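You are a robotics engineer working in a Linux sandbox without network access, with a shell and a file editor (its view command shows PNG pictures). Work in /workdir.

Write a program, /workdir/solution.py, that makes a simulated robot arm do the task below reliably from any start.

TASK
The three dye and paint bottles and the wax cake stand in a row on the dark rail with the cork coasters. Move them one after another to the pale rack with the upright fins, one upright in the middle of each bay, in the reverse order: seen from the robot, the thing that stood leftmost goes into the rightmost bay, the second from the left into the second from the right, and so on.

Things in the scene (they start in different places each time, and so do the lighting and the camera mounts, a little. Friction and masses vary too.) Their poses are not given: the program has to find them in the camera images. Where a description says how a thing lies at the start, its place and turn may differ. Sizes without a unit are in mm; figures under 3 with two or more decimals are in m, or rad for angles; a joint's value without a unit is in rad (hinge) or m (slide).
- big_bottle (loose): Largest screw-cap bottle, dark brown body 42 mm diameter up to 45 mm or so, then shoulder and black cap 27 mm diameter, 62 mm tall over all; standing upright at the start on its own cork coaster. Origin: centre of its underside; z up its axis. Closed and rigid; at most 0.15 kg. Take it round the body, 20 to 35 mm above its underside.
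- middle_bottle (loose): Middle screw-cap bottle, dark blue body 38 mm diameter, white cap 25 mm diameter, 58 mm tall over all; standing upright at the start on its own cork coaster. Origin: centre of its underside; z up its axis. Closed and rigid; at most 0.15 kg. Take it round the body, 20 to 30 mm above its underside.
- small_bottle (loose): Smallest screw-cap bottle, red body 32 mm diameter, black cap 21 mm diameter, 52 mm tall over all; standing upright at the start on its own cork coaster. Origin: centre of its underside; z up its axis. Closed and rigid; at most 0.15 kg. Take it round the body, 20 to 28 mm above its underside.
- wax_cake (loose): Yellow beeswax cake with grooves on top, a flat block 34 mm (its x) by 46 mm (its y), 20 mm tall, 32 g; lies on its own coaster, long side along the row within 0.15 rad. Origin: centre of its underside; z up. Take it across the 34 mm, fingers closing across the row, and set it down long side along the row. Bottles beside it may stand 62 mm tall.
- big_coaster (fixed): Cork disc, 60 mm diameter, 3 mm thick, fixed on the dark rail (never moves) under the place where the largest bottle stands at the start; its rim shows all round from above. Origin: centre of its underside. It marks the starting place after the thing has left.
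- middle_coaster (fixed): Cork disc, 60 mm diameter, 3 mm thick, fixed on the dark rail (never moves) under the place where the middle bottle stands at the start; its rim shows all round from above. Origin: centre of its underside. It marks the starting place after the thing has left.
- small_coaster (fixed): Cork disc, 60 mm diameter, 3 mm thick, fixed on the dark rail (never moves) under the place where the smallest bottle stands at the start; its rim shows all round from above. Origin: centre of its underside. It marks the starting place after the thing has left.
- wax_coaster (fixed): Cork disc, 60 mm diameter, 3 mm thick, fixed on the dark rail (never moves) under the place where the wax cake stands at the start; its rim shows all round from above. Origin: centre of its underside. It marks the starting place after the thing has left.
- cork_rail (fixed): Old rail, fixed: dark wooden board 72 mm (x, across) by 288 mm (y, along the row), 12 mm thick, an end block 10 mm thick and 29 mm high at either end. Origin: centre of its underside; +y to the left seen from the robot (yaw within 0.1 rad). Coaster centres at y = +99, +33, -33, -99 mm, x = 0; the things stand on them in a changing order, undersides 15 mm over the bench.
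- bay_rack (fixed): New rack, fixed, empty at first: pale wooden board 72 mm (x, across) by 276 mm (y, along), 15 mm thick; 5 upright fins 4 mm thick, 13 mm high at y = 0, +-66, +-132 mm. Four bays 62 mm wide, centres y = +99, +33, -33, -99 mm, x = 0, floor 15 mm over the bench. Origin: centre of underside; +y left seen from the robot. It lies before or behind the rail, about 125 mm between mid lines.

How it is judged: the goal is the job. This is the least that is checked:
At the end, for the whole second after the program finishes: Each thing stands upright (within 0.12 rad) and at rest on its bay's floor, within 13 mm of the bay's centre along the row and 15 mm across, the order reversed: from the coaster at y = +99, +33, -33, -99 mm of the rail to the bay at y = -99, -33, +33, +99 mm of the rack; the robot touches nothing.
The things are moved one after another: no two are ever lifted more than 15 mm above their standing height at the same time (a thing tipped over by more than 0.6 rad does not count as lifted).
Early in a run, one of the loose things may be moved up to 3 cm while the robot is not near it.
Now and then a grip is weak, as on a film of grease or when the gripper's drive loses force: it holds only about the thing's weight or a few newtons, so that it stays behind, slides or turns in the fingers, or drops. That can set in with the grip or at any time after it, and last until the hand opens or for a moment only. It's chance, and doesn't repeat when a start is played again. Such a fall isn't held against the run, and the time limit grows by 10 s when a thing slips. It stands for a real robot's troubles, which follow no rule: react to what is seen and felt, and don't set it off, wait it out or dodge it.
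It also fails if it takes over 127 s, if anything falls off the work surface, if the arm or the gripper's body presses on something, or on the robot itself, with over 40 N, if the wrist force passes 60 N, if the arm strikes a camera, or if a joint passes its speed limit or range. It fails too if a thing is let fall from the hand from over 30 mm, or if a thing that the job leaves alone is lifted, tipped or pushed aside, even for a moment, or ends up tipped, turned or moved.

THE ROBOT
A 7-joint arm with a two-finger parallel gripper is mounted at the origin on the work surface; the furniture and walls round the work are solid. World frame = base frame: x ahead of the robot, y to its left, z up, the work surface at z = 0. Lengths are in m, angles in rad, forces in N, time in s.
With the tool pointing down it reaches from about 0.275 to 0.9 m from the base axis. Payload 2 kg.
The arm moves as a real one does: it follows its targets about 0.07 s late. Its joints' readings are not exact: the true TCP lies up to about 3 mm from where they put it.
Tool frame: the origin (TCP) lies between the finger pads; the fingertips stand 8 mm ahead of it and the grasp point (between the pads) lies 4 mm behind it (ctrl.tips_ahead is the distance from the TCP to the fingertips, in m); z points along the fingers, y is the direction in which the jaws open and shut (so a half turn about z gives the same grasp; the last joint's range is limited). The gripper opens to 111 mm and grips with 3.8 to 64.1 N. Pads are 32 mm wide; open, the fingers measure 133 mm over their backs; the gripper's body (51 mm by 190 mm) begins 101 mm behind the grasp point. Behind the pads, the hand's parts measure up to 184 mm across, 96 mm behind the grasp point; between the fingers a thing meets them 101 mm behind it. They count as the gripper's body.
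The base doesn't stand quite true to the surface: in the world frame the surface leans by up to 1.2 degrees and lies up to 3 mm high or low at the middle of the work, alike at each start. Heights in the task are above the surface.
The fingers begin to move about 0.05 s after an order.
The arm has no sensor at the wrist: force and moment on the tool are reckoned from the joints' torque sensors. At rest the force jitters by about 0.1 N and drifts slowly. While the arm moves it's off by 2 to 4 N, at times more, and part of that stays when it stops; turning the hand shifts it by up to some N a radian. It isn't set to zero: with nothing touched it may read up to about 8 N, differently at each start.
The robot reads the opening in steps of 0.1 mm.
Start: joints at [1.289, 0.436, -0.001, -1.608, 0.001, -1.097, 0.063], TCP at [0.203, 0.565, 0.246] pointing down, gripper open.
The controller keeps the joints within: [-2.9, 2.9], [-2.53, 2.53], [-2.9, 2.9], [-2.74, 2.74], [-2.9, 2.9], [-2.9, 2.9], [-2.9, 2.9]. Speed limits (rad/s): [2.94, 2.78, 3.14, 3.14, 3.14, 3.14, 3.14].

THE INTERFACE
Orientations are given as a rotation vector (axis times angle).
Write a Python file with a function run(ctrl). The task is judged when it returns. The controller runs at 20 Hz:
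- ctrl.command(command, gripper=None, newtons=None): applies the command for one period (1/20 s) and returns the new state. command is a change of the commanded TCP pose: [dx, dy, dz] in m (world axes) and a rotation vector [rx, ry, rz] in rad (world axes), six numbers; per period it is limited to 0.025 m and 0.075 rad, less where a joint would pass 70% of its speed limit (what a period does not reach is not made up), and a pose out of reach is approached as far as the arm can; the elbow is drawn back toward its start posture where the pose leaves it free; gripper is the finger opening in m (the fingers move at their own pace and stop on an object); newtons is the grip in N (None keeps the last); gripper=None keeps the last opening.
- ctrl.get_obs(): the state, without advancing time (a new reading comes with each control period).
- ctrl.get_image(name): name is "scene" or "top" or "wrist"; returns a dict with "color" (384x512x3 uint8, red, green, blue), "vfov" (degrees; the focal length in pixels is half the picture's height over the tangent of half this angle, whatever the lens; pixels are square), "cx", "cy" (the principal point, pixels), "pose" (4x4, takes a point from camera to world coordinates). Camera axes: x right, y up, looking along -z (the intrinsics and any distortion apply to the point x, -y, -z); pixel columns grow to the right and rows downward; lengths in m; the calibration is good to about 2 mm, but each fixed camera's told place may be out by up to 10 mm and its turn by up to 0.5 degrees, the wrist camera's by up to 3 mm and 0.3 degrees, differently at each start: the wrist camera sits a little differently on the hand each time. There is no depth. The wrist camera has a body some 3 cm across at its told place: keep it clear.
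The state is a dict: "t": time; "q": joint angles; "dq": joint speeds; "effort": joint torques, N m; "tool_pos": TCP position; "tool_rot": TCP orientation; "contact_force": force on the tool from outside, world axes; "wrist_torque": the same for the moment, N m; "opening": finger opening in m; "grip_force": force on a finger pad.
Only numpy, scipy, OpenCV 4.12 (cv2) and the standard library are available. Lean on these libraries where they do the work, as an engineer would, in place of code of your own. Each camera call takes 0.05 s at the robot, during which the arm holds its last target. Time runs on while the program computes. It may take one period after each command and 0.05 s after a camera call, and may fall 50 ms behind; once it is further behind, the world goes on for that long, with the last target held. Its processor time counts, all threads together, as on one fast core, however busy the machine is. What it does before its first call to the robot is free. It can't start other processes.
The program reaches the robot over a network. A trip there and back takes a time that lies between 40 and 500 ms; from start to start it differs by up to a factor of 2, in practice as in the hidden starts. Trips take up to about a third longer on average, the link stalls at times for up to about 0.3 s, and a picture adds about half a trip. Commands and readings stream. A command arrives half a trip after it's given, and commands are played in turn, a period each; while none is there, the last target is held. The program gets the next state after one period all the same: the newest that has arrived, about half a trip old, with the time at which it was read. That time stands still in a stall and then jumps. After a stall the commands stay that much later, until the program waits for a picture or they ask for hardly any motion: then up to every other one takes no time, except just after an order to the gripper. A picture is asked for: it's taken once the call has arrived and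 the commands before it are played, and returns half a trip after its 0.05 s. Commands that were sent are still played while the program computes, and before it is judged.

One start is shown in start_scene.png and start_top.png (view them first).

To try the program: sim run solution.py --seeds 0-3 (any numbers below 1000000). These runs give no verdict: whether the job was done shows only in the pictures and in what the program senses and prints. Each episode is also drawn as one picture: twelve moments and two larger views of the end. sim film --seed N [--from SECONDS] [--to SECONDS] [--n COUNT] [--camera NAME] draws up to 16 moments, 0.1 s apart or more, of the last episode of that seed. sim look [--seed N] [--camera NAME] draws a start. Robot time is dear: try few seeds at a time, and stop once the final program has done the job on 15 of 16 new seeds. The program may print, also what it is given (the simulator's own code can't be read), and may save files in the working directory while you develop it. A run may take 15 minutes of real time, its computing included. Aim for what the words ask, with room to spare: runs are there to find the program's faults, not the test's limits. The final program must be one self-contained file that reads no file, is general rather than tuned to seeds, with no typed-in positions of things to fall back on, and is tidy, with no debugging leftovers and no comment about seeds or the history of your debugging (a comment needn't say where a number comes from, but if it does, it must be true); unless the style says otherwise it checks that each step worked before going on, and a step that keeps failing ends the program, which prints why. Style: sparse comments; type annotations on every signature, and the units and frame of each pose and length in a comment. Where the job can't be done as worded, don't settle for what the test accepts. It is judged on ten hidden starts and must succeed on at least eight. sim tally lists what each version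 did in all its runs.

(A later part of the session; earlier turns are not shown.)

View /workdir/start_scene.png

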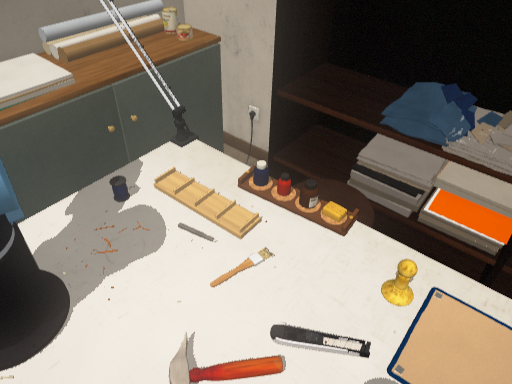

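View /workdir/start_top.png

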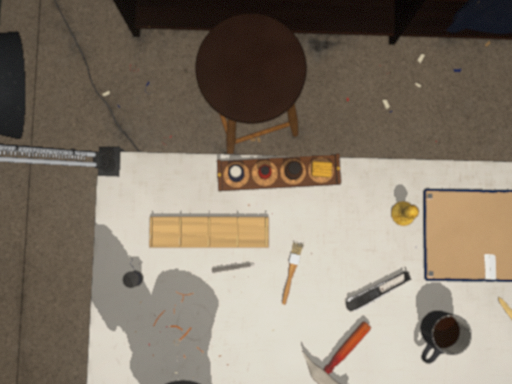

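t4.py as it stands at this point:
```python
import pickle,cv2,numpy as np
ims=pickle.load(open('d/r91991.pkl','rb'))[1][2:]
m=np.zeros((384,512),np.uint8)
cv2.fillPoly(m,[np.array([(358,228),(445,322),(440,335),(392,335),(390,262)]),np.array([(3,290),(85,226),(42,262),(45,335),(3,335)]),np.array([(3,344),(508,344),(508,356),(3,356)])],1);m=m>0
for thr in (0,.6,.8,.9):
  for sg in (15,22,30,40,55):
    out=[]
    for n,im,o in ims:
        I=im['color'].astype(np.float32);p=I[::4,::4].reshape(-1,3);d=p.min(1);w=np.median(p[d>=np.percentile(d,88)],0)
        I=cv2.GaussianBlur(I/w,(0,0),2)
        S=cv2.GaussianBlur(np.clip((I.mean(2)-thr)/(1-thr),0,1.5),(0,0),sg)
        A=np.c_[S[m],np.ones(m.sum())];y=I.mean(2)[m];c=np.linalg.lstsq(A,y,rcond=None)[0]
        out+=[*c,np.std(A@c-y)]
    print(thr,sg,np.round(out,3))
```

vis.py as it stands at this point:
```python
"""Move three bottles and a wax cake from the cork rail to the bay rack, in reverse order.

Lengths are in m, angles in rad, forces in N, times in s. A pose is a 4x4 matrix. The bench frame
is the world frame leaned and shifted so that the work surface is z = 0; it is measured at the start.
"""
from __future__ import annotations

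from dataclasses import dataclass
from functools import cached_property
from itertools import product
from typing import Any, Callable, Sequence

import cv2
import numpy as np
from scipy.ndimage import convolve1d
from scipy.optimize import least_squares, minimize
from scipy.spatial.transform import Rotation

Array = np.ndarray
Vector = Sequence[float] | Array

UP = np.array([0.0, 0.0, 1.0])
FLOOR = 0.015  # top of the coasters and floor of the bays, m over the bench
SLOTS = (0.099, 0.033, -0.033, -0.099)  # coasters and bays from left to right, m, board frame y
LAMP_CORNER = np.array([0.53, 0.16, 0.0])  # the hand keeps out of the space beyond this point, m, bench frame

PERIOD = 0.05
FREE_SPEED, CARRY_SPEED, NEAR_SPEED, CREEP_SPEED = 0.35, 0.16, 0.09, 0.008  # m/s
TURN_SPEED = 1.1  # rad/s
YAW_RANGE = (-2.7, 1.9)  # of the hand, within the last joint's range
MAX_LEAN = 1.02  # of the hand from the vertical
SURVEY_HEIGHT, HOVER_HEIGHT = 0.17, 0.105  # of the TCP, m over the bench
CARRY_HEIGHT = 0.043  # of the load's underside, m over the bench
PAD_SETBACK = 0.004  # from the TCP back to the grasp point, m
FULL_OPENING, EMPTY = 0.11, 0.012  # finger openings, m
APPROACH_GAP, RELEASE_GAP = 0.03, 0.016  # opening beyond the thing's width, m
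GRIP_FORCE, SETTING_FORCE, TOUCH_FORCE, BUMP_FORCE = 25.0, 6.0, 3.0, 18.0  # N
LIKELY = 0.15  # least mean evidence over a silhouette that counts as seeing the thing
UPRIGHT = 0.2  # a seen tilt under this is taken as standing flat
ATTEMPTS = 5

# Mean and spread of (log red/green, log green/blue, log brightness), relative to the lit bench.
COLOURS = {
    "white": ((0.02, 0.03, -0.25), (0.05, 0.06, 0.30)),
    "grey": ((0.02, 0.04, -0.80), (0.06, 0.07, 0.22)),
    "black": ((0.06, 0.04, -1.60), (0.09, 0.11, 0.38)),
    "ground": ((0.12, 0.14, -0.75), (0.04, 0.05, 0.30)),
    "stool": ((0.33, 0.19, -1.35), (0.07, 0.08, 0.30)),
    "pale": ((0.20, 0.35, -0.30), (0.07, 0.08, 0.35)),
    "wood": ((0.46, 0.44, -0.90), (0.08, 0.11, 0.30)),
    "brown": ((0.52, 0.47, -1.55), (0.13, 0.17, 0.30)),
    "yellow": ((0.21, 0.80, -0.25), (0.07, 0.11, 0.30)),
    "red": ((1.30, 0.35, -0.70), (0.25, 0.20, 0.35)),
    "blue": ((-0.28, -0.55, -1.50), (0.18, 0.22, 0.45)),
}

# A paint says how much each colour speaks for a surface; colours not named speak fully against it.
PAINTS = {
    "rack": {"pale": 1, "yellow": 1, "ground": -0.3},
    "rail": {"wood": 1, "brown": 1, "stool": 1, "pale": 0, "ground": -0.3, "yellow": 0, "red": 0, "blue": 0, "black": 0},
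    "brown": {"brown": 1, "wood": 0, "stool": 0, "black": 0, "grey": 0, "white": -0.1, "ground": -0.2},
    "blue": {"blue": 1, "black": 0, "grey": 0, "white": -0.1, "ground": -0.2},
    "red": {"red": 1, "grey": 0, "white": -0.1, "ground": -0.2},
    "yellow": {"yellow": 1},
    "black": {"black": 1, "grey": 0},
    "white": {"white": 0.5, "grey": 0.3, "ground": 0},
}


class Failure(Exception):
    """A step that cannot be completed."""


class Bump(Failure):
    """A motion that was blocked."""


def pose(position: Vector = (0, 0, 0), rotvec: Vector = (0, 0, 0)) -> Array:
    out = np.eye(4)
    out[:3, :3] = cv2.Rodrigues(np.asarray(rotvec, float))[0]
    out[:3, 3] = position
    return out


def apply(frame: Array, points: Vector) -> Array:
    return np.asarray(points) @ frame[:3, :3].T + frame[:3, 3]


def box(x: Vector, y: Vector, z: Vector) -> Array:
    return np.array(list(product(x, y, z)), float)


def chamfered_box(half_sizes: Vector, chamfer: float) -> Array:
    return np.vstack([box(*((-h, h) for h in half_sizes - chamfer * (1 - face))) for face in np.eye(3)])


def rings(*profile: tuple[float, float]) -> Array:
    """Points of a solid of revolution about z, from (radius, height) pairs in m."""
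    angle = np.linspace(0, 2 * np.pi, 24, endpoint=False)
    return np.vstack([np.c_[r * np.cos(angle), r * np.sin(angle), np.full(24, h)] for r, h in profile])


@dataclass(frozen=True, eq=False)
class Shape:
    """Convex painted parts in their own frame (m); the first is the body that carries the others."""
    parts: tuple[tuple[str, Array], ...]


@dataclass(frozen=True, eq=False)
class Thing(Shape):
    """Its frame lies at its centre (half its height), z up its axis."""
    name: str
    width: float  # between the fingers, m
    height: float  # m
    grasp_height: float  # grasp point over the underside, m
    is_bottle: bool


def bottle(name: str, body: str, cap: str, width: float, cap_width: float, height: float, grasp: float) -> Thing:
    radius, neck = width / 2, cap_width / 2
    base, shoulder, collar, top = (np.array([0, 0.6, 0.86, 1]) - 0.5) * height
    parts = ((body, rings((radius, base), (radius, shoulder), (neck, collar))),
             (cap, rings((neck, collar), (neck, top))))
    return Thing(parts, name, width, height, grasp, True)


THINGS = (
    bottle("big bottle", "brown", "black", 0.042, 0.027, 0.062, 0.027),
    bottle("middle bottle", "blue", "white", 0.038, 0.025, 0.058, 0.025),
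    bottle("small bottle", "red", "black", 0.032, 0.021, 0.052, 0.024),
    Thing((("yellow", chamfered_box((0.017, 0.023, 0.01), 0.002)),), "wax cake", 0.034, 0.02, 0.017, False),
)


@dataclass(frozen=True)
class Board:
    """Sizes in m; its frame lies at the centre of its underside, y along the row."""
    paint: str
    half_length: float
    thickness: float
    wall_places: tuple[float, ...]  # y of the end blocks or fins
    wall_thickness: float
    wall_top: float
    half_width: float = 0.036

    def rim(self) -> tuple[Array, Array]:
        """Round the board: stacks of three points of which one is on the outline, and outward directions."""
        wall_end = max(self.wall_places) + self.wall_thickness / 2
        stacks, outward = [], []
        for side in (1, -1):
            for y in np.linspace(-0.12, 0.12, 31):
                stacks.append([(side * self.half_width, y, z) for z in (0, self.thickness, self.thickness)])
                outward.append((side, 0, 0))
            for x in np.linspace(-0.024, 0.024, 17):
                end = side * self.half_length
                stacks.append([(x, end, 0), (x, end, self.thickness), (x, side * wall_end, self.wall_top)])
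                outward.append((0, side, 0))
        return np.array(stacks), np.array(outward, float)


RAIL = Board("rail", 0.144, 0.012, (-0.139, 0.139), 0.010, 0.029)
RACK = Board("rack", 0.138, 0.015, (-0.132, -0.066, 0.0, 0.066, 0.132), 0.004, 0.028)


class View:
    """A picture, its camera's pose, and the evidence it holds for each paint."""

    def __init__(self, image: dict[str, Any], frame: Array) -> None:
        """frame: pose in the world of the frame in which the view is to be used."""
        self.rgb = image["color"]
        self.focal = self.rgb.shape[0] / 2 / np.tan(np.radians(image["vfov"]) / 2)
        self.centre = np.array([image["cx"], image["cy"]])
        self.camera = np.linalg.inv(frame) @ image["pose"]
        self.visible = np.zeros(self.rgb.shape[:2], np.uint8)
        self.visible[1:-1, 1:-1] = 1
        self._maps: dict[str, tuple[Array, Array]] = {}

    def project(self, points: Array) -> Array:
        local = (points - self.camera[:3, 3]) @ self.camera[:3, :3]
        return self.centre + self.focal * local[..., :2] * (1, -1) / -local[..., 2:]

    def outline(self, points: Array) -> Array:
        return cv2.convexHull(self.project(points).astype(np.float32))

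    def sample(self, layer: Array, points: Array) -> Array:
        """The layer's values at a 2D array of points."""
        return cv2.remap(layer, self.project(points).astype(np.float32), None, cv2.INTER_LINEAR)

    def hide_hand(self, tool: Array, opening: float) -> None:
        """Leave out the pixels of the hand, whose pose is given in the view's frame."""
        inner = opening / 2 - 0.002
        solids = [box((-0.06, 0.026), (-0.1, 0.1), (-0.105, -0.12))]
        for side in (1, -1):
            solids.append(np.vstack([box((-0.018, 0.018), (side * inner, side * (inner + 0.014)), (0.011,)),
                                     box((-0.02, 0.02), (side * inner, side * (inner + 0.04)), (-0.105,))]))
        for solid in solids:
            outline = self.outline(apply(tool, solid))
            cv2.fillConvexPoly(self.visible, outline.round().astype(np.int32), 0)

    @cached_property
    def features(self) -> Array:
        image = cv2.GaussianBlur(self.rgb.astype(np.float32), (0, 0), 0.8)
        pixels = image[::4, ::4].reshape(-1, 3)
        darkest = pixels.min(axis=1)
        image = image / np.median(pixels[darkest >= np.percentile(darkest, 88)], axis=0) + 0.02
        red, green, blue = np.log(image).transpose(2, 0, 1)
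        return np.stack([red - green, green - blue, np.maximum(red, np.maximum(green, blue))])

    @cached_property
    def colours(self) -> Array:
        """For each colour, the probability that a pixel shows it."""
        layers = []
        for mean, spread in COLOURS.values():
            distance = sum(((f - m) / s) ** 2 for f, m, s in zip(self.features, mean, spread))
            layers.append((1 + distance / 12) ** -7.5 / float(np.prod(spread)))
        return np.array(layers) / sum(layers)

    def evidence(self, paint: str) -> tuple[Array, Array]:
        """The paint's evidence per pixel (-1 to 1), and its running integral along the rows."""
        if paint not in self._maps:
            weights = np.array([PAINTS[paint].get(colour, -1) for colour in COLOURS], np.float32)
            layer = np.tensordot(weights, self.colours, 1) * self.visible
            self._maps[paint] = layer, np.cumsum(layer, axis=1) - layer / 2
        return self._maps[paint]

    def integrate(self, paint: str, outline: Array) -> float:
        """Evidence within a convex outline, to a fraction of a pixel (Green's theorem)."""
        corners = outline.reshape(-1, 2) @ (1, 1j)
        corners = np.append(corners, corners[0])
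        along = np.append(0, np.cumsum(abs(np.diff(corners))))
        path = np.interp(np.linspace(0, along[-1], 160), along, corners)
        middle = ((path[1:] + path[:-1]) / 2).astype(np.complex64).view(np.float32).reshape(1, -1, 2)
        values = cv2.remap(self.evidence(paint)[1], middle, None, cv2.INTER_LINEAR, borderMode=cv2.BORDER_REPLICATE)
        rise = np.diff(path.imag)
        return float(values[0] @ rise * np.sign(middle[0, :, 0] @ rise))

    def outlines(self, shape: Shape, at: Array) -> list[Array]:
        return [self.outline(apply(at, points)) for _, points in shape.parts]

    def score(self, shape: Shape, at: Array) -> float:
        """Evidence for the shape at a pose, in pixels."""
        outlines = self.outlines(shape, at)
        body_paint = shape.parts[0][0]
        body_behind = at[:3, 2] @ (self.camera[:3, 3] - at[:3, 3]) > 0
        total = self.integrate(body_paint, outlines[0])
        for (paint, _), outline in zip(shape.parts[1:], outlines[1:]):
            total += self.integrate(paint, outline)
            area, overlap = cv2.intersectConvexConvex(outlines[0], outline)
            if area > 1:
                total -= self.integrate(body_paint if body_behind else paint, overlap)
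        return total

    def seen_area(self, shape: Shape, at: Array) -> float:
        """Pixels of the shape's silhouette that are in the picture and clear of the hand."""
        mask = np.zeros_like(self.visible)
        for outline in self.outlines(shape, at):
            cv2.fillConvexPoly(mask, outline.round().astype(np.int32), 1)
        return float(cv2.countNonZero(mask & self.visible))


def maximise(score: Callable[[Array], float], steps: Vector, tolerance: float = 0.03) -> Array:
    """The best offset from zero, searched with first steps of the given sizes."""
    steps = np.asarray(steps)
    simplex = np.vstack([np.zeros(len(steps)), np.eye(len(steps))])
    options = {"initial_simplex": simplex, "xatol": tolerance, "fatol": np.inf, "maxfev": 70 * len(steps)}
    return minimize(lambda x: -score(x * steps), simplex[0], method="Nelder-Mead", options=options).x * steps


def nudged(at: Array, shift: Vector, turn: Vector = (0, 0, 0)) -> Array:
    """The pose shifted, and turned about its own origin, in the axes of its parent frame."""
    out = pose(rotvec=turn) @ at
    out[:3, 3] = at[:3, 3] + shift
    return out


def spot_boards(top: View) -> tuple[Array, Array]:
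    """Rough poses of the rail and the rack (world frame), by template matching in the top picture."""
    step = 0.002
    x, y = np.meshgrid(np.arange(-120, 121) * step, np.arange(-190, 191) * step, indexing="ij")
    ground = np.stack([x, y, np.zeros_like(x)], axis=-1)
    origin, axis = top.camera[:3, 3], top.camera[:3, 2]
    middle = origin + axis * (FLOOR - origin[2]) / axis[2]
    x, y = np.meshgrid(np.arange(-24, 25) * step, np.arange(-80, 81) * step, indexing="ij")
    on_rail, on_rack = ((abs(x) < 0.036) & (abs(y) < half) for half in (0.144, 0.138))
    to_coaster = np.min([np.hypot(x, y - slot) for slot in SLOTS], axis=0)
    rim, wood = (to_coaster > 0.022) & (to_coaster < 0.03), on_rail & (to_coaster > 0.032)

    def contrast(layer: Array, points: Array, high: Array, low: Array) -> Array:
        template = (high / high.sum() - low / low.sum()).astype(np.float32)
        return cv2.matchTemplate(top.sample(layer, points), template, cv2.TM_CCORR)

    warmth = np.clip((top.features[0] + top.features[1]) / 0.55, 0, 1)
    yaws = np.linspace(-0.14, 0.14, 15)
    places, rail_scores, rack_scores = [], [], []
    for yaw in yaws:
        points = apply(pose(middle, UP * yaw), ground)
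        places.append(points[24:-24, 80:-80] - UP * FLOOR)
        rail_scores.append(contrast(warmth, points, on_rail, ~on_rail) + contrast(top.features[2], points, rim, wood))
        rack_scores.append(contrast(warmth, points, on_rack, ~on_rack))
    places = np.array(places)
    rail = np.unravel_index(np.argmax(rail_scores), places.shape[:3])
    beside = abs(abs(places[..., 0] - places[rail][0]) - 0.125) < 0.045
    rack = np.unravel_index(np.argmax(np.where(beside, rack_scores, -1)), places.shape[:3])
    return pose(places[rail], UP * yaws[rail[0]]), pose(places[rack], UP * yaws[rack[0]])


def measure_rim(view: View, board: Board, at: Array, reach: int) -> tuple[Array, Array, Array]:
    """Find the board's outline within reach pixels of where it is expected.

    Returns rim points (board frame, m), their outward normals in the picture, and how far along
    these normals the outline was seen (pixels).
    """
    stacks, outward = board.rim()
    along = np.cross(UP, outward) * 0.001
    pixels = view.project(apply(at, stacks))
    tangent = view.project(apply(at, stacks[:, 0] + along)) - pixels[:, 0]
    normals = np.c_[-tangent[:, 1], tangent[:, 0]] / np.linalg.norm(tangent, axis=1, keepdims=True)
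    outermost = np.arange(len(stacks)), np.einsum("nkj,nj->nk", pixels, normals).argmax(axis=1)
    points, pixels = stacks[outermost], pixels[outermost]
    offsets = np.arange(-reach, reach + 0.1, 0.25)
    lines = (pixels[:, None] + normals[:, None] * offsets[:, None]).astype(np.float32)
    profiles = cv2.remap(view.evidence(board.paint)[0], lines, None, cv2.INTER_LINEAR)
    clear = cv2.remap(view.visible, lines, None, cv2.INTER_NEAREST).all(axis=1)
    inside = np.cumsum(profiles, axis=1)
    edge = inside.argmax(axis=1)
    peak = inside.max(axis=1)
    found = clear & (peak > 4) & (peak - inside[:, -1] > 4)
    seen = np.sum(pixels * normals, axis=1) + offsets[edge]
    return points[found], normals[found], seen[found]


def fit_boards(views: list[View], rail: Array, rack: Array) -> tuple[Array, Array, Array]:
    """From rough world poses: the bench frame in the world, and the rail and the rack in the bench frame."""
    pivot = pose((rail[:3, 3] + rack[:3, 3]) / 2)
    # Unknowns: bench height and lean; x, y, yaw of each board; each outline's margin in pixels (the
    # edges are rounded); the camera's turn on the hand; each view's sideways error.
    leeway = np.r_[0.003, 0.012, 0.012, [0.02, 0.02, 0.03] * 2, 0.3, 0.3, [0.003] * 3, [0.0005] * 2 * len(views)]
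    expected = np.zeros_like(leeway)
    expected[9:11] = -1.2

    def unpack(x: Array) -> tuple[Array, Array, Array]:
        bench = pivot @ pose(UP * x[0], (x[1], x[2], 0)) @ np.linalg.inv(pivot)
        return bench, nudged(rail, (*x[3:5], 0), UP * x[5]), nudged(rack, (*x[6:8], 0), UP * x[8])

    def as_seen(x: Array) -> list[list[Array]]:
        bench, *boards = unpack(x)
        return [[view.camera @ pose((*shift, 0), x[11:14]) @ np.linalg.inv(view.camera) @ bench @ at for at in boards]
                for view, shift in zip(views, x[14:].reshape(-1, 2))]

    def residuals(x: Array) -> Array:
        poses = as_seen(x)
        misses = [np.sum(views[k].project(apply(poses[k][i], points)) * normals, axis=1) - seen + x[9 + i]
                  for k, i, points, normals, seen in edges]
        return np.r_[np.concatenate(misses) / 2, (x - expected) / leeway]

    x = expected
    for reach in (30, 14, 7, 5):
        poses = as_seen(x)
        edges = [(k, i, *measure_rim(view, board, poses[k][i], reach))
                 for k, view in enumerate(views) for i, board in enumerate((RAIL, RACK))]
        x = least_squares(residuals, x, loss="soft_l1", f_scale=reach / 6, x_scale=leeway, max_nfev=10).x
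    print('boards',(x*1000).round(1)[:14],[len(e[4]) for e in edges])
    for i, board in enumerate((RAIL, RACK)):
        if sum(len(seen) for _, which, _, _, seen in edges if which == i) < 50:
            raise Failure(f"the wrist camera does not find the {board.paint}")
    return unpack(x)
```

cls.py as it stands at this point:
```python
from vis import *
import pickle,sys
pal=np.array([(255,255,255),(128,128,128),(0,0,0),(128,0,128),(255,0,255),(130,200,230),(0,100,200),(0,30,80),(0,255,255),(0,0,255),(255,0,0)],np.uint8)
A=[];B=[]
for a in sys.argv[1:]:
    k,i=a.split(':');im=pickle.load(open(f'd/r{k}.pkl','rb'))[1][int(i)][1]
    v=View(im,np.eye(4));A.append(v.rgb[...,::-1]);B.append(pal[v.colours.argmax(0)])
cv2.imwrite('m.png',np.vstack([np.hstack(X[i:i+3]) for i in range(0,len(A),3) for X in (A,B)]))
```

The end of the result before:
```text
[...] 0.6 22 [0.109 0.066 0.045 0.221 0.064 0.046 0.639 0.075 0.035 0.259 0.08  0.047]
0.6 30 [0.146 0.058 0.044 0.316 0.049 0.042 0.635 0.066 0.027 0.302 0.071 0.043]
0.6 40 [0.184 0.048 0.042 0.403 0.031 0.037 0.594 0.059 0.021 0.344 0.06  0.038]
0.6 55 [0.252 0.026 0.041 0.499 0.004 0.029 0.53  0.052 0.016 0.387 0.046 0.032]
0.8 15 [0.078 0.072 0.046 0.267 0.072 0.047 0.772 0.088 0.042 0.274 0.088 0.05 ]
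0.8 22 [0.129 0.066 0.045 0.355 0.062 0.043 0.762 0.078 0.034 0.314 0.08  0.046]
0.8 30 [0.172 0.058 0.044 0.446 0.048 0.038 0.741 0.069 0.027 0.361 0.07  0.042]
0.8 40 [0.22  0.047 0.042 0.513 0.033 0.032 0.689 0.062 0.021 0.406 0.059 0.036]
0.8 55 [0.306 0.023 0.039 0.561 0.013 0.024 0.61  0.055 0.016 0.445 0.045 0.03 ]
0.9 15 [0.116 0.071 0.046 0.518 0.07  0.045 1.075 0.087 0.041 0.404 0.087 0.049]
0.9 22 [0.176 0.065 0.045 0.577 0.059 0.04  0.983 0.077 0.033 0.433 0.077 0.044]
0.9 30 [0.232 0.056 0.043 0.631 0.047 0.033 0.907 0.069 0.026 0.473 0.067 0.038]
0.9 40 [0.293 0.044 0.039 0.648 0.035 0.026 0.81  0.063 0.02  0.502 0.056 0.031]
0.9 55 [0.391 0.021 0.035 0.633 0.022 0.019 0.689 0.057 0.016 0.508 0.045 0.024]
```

```bash
cd /workdir; mkdir -p lk; for s in $(seq 0 29); do for c in wrist top; do f=$(sim look --seed $s --camera $c | awk '{print $2}'); cp $f lk/${c}_$s.png; done; done; python3 - <<'E'
import cv2,numpy as np
for c in ('wrist','top'):
    L=[cv2.resize(cv2.imread(f'lk/{c}_{s}.png'),(256,192),interpolation=cv2.INTER_AREA) for s in range(30)]
    if c=='wrist': L=[((l/255)**.7*255).astype(np.uint8) for l in L]
    cv2.imwrite(f'm_{c}.png',np.vstack([np.hstack(L[i:i+6]) for i in range(0,30,6)]))
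E
```

View /workdir/m_wrist.png

View /workdir/m_top.png

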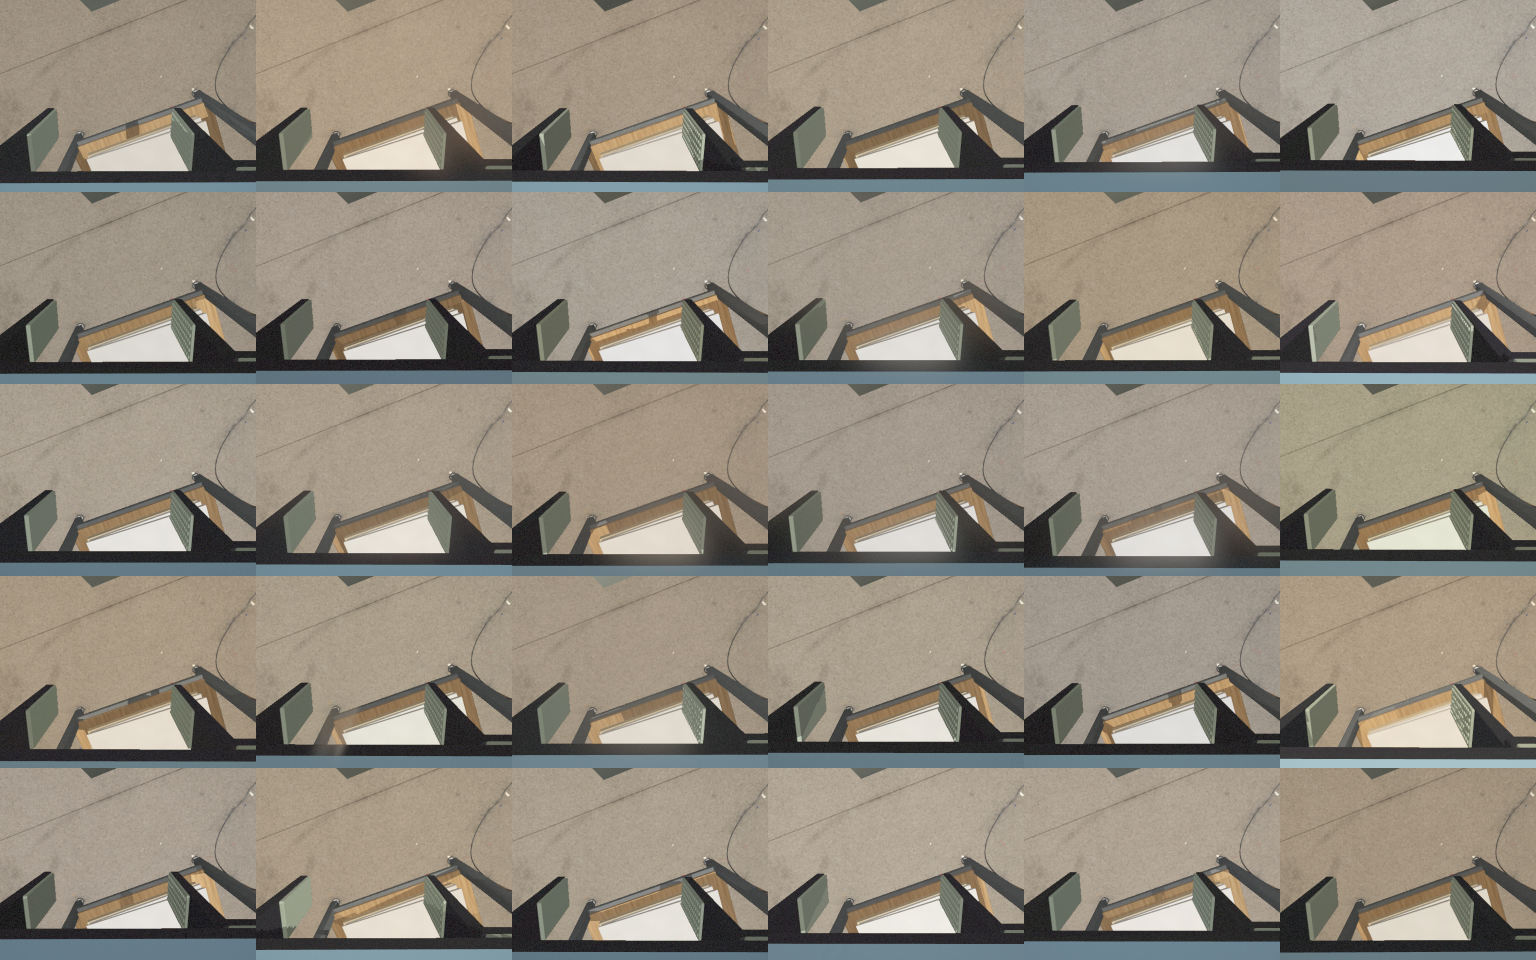

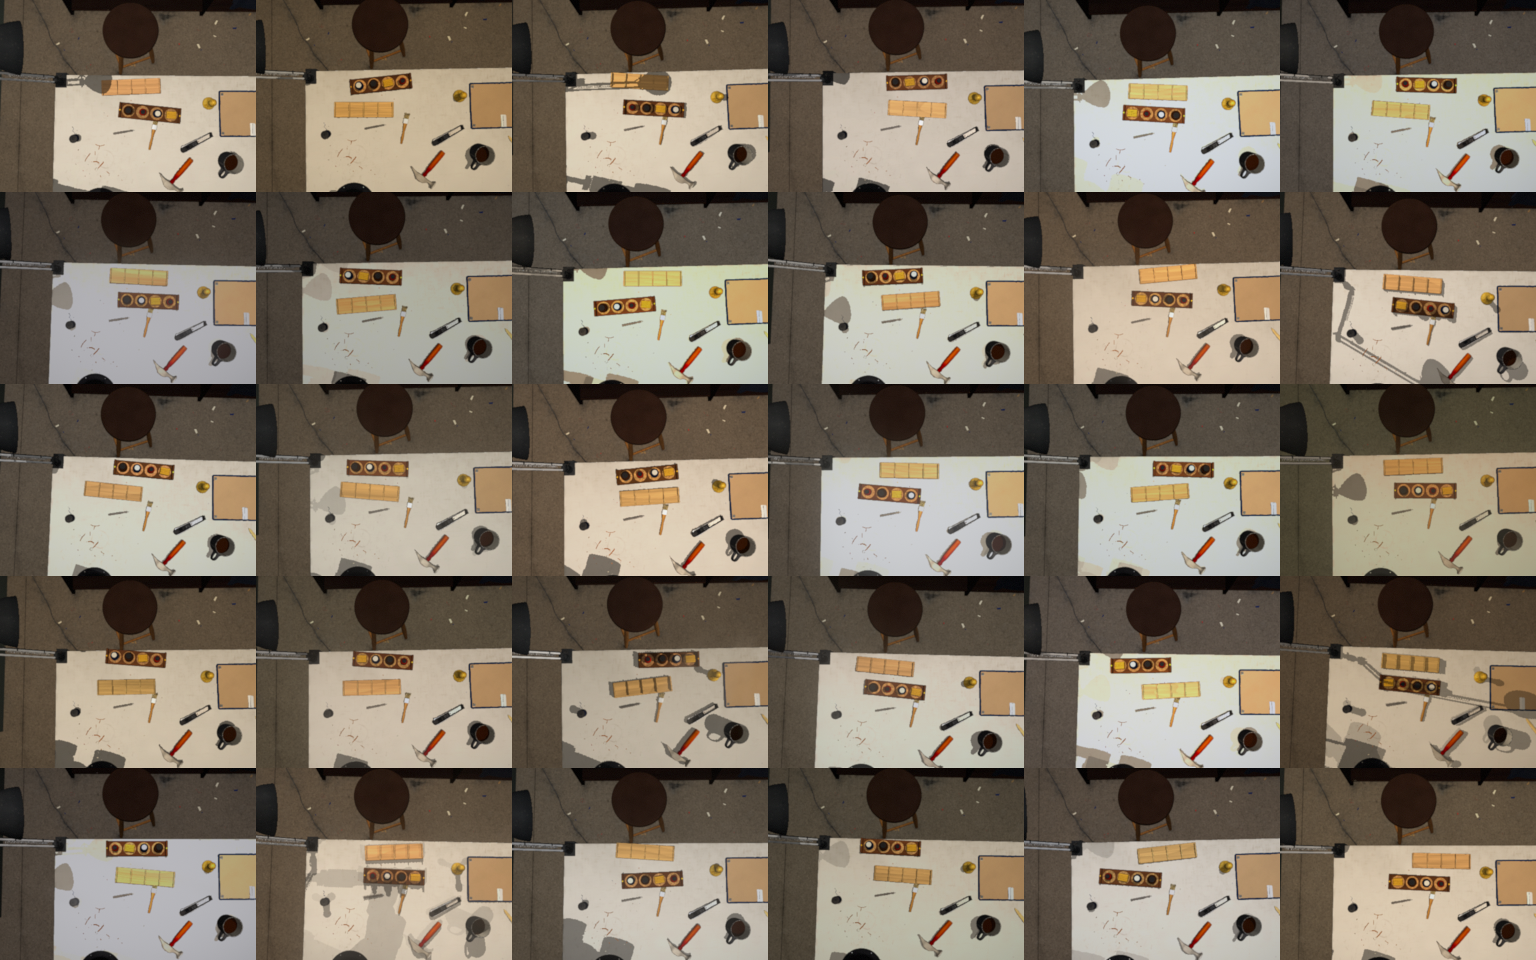

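```bash
cd /workdir; python3 - <<'E'
import cv2,numpy as np
L=[cv2.imread(f'lk/wrist_{s}.png') for s in (1,4,9,13,14,16,19,20,3)]
L=[np.clip((l/255)**.6*300,0,255).astype(np.uint8) for l in L]
cv2.imwrite(f'm.png',np.vstack([np.hstack(L[i:i+3]) for i in range(0,9,3)]))
E
```

View /workdir/m.png

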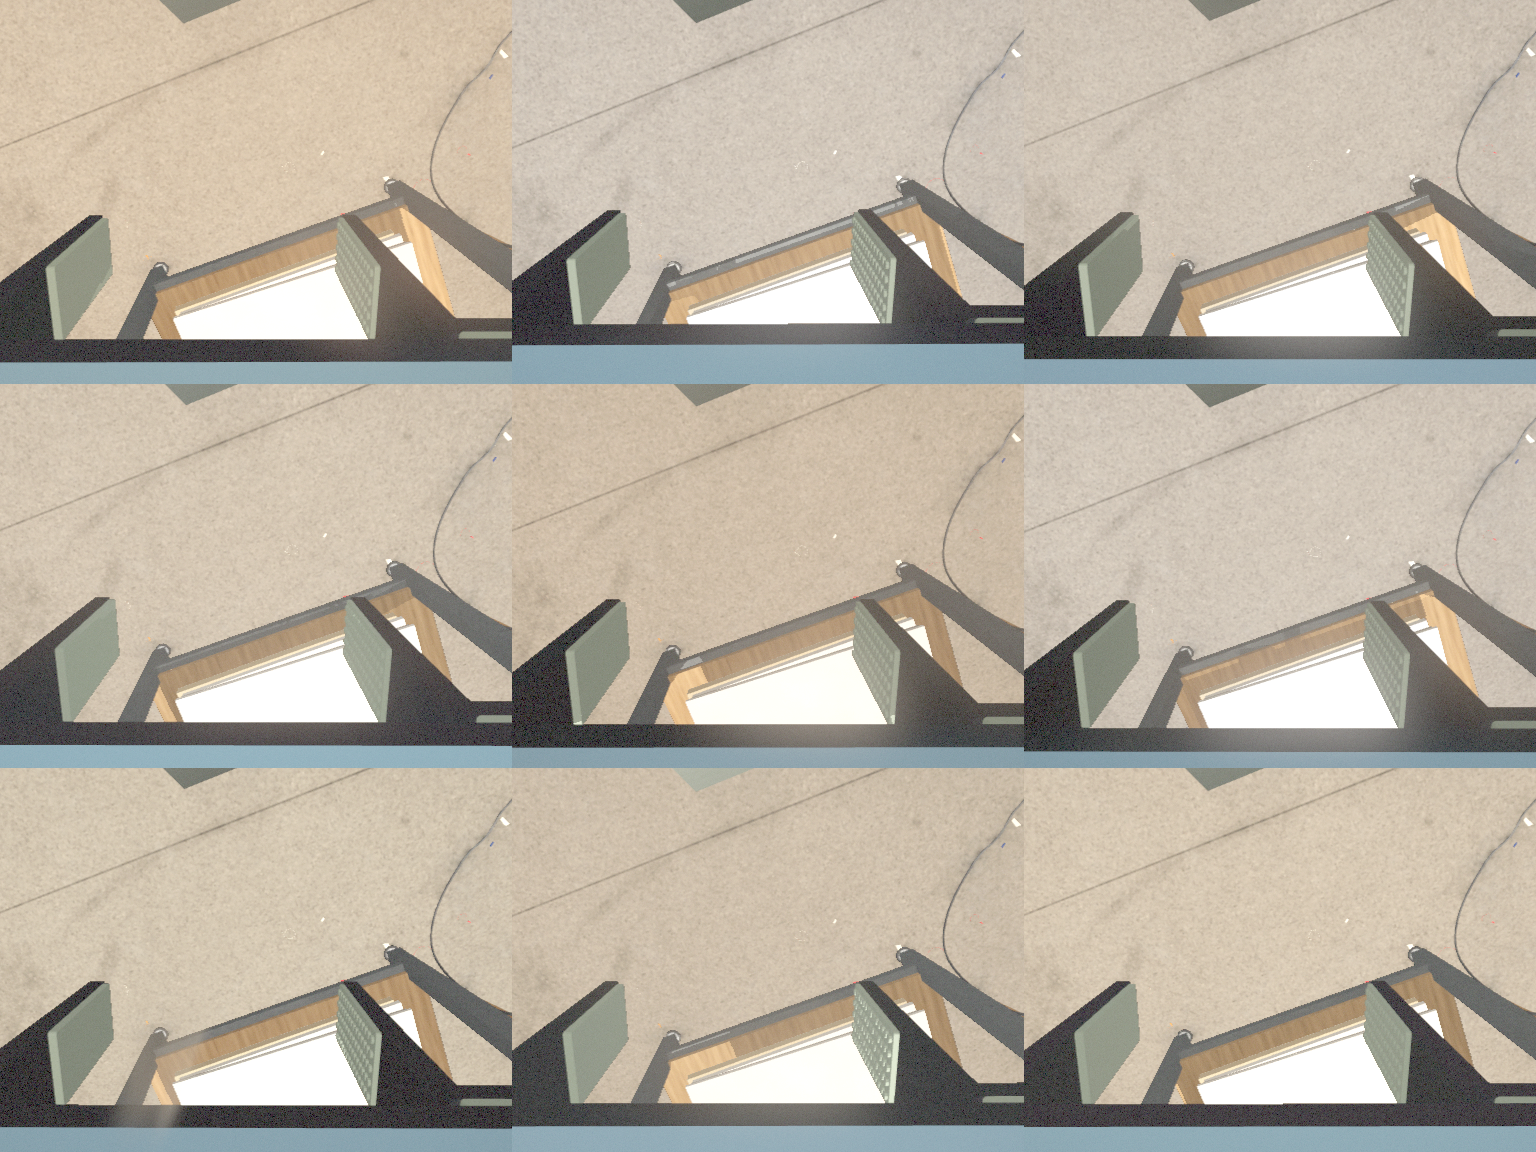

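```bash
cd /workdir; cat > t4.py <<'E'
import pickle,cv2,numpy as np
ims=pickle.load(open('d/r91991.pkl','rb'))[1][2:]
m=np.zeros((384,512),np.uint8)
cv2.fillPoly(m,[np.array([(356,226),(445,322),(440,335),(386,335),(386,262)]),np.array([(3,292),(75,234),(40,262),(45,335),(3,335)]),np.array([(3,345),(508,345),(508,355),(3,355)])],1);m=m>0
R=[]
for gam in (1,2.2):
 for thr in (0,.6,.75,.85,.92):
  for sg in (30,40,55,75):
   for bd in (cv2.BORDER_REFLECT,cv2.BORDER_CONSTANT):
    out=[]
    for n,im,o in ims:
        I=im['color'].astype(np.float32);p=I[::4,::4].reshape(-1,3);d=p.min(1);w=np.median(p[d>=np.percentile(d,88)],0)
        I=cv2.GaussianBlur(I/w,(0,0),1.5)
        S=cv2.resize(cv2.GaussianBlur(cv2.resize(np.clip((I-thr)/(1-thr),0,1.5),(128,96),interpolation=cv2.INTER_AREA),(0,0),sg/4,borderType=bd),(512,384))
        y=I.mean(2)[m];s=S.mean(2)[m]
        from scipy.optimize import least_squares
        f=least_squares(lambda c:(c[0]**gam+abs(c[1])*s)**(1/gam)-y,[.05,.1],bounds=(0,5))
        out+=[*f.x,np.std(f.fun)]
    R.append((sum(out[2::3]),gam,thr,sg,bd,np.round(out,3).tolist()))
for r in sorted(R)[:10]:print(r)
E
python3 t4.py
```

```text
(np.float64(0.07238100261955671), 1, 0.92, 75, 0, [0.0, 0.61, 0.025, 0.021, 0.662, 0.015, 0.052, 0.736, 0.014, 0.038, 0.647, 0.018])
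(np.float64(0.07285895111282012), 1, 0.92, 75, 2, [0.0, 0.466, 0.025, 0.008, 0.593, 0.013, 0.049, 0.563, 0.014, 0.036, 0.485, 0.021])
(np.float64(0.08390752028446517), 1, 0.92, 55, 0, [0.021, 0.506, 0.032, 0.029, 0.663, 0.018, 0.057, 0.79, 0.014, 0.046, 0.607, 0.02])
(np.float64(0.08450892195138121), 1, 0.85, 75, 0, [0.0, 0.52, 0.031, 0.007, 0.658, 0.018, 0.049, 0.687, 0.015, 0.033, 0.625, 0.022])
(np.float64(0.08588819249941204), 1, 0.92, 55, 2, [0.018, 0.453, 0.033, 0.022, 0.647, 0.017, 0.056, 0.68, 0.014, 0.044, 0.533, 0.022])
(np.float64(0.08695956267740483), 1, 0.85, 75, 2, [0.0, 0.389, 0.032, 0.0, 0.541, 0.017, 0.046, 0.528, 0.014, 0.03, 0.473, 0.024])
(np.float64(0.09255855352795303), 1, 0.75, 75, 0, [0.0, 0.474, 0.034, 0.0, 0.638, 0.02, 0.048, 0.639, 0.015, 0.031, 0.592, 0.024])
(np.float64(0.09678787934365608), 1, 0.75, 75, 2, [0.0, 0.35, 0.036, 0.0, 0.485, 0.021, 0.045, 0.498, 0.015, 0.028, 0.455, 0.026])
(np.float64(0.09995550750909946), 1, 0.6, 75, 0, [0.0, 0.44, 0.035, 0.0, 0.583, 0.022, 0.047, 0.583, 0.017, 0.031, 0.547, 0.026])
(np.float64(0.10048678354387656), 1, 0.85, 55, 0, [0.019, 0.432, 0.036, 0.02, 0.615, 0.023, 0.055, 0.711, 0.015, 0.044, 0.555, 0.026])
```

```bash
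cd /workdir; python3 - <<'E'
s=open('vis.py').read()
i=s.index('    @cached_property\n    def features');j=s.index('    @cached_property\n    def colours')
s=s[:i]+'''    @cached_property
    def features(self) -> Array:
        """The three colour measures of COLOURS, after white balance and removal of glare."""
        image = cv2.GaussianBlur(self.rgb.astype(np.float32), (0, 0), 0.8)
        small = cv2.resize(image, None, fx=0.25, fy=0.25, interpolation=cv2.INTER_AREA)
        darkest = small.min(axis=2)
        white = np.median(small[darkest >= np.percentile(darkest, 88)], axis=0)
        small /= white
        # Glare spreads from the brightest areas, as strongly as the darkest pixels near them allow.
        glow = cv2.GaussianBlur(np.clip((small - 0.88) / 0.12, 0, 1.5), (0, 0), 17)
        strength = np.percentile((small.min(axis=2) - 0.035) / (glow.mean(axis=2) + 0.03), 1)
        glare = np.clip(cv2.resize(glow, image.shape[1::-1]) * float(strength), 0, 0.45)
        self.dbg=strength
        image = np.maximum(image / white - glare, 0) / (1 - glare) + 0.02
        red, green, blue = np.log(image).transpose(2, 0, 1)
        return np.stack([red - green, green - blue, np.maximum(red, np.maximum(green, blue))])

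'''+s[j:]
open('vis.py','w').write(s)
s=open('cls.py').read()
s=s.replace("A.append(v.rgb[...,::-1])","f=v.features;g=np.stack([-f[1],0*f[0],f[0]],-1);g=np.exp(g-g.max(-1,keepdims=True)+f[2][...,None]);print(v.dbg);A.append(np.clip(g*220,0,255).astype(np.uint8))")
open('cls.py','w').write(s)
E
python3 cls.py 91991:3 91991:4 91991:5 71453:6 71453:-1 91991:2
```

View /workdir/m.png

```text
0.016020628
0.25333267
0.14983682
0.15706247
0.056438312
-0.0016755563
```

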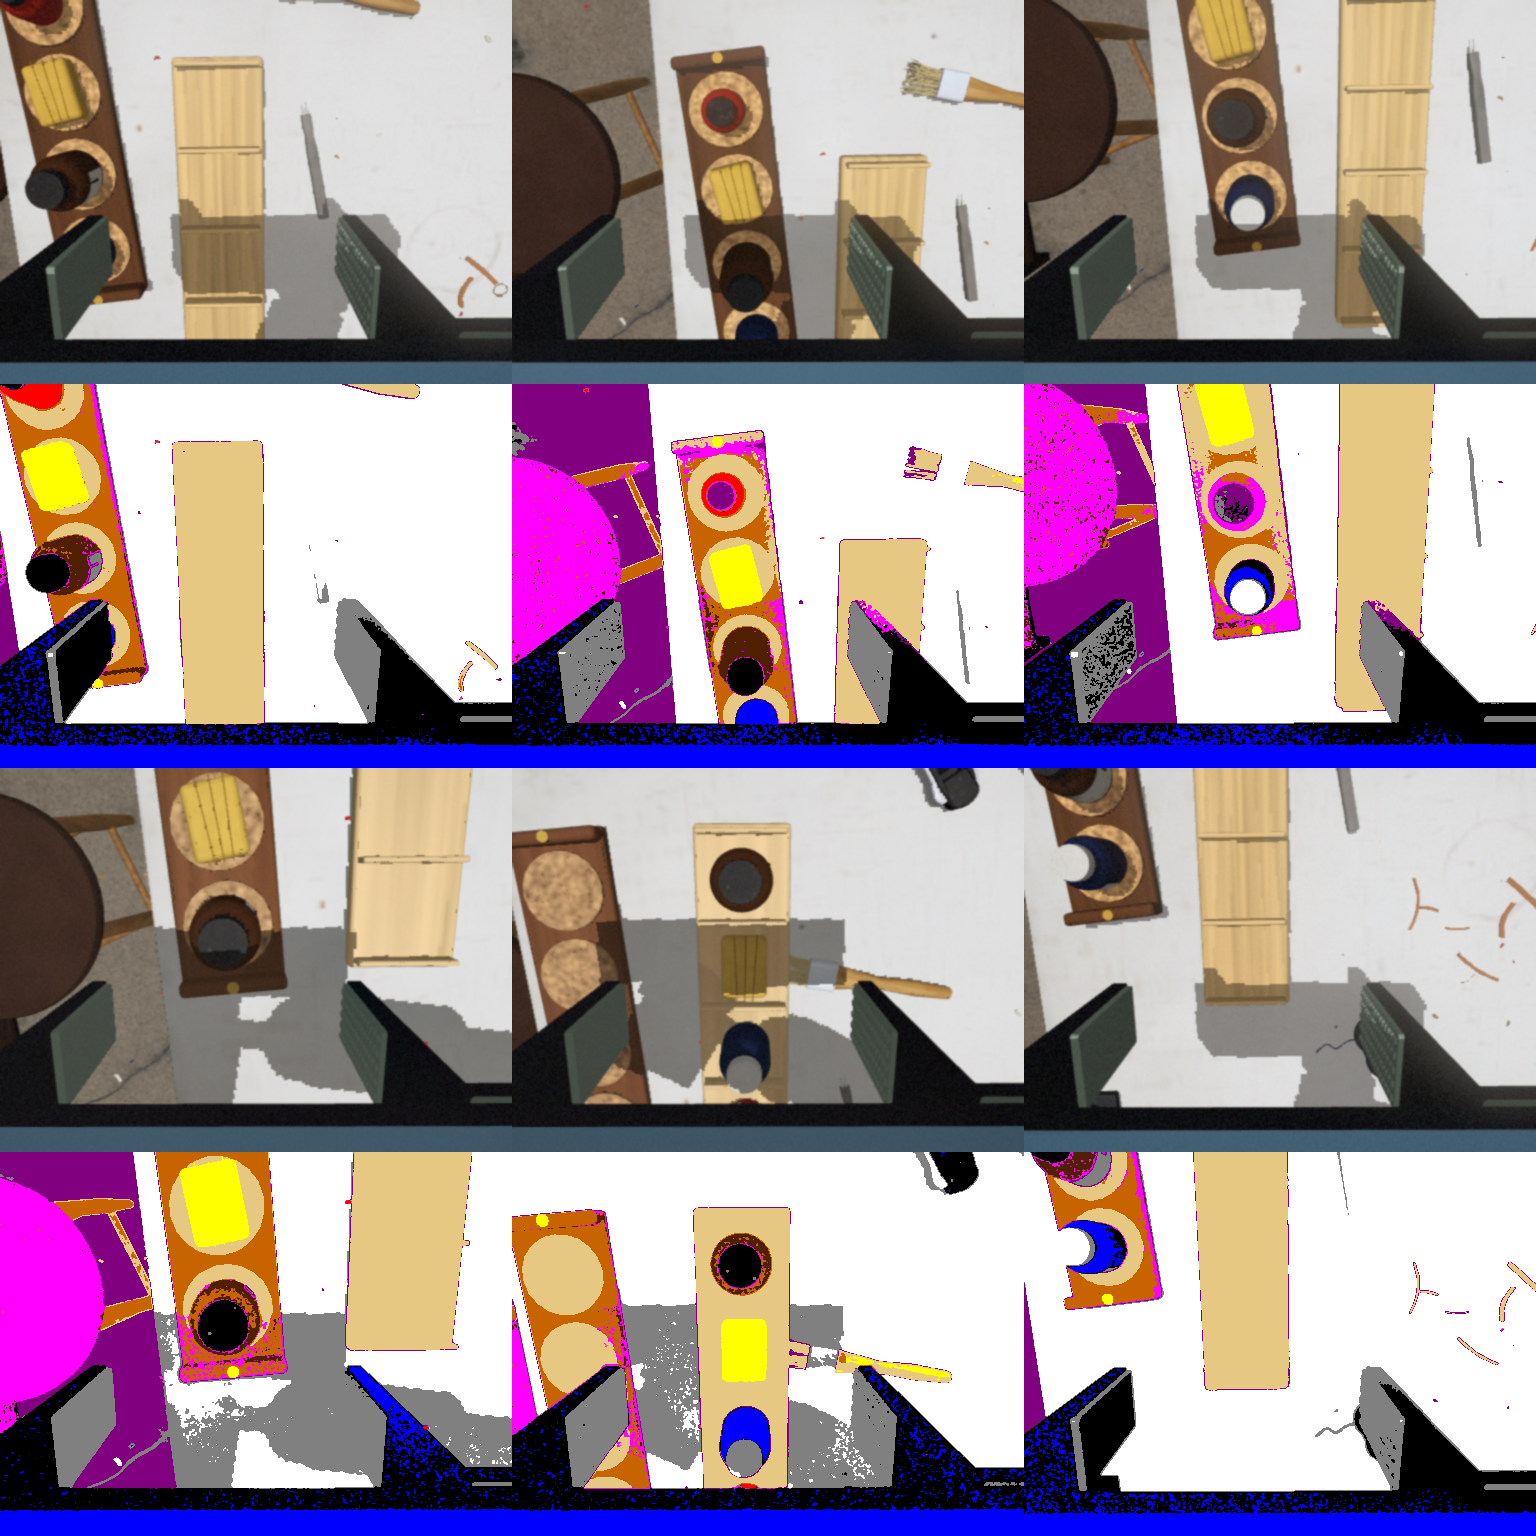

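```bash
cd /workdir; python3 - <<'E'
s=open('vis.py').read()
i=s.index('    @cached_property\n    def features');j=s.index('    @cached_property\n    def colours')
s=s[:i]+'''    @cached_property
    def features(self) -> Array:
        """The three colour measures of COLOURS, after white balance and removal of glare."""
        image = cv2.GaussianBlur(self.rgb.astype(np.float32), (0, 0), 0.8)
        pixels = image[::4, ::4].reshape(-1, 3)
        darkest = pixels.min(axis=1)
        image /= np.median(pixels[darkest >= np.percentile(darkest, 88)], axis=0)
        veil = glare(image)[..., None] * GLARE_TINT
        self.dbg=np.percentile(veil,[10,50,90])
        red, green, blue = np.log(np.maximum(image - veil, 0) / (1 - veil) + 0.02).transpose(2, 0, 1)
        return np.stack([red - green, green - blue, np.maximum(red, np.maximum(green, blue))])

'''+s[j:]
s=s.replace('''class View:''','''def glare(image: Array) -> Array:
    """The smooth veil over a white-balanced picture, judged from how faded its dark, coloured surfaces are."""
    small = cv2.resize(image, None, fx=0.5, fy=0.5, interpolation=cv2.INTER_AREA)
    red, green, blue = small.transpose(2, 0, 1)
    chroma = red - blue
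    hue = (green - blue) / np.maximum(chroma, 0.01)
    surfaces = [(chroma > 0.25) & (hue < 0.2), (chroma > 0.07) & (abs(hue - 0.33) < 0.13), (chroma < -0.05) & (green < blue)]
    faded = np.select(surfaces, [blue - 0.2 * chroma, blue - 0.62 * chroma, red + 0.7 * chroma])  # red, brown, blue
    even = cv2.morphologyEx(blue, cv2.MORPH_GRADIENT, np.ones((3, 3))) < 0.08
    weight = (np.any(surfaces, axis=0) & even & (faded < 0.4)).astype(np.float32)
    weight[-len(weight) // 6:] = 0  # the gripper's blue body
    sums = np.dstack([weight * faded, weight])
    sums = cv2.GaussianBlur(sums, (0, 0), 10) + 0.05 * cv2.GaussianBlur(sums, (0, 0), 35)
    return cv2.resize(np.maximum(sums[..., 0] / (sums[..., 1] + 0.001), 0), image.shape[1::-1])


class View:''')
s=s.replace('''
# A paint says''','''GLARE_TINT = np.array([1.15, 1.03, 1.0], np.float32)

# A paint says''')
open('vis.py','w').write(s)
E
python3 cls.py 91991:3 91991:4 91991:5 71453:6 71453:-1 86356:3
```

View /workdir/m.png

```text
[0.         0.         0.01421211]
[0.00477382 0.04996741 0.16680535]
[0.00298817 0.04757232 0.13406301]
[0.00114114 0.02692527 0.0653436 ]
[0.         0.         0.03089917]
[0.00477417 0.01947508 0.05836872]
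```

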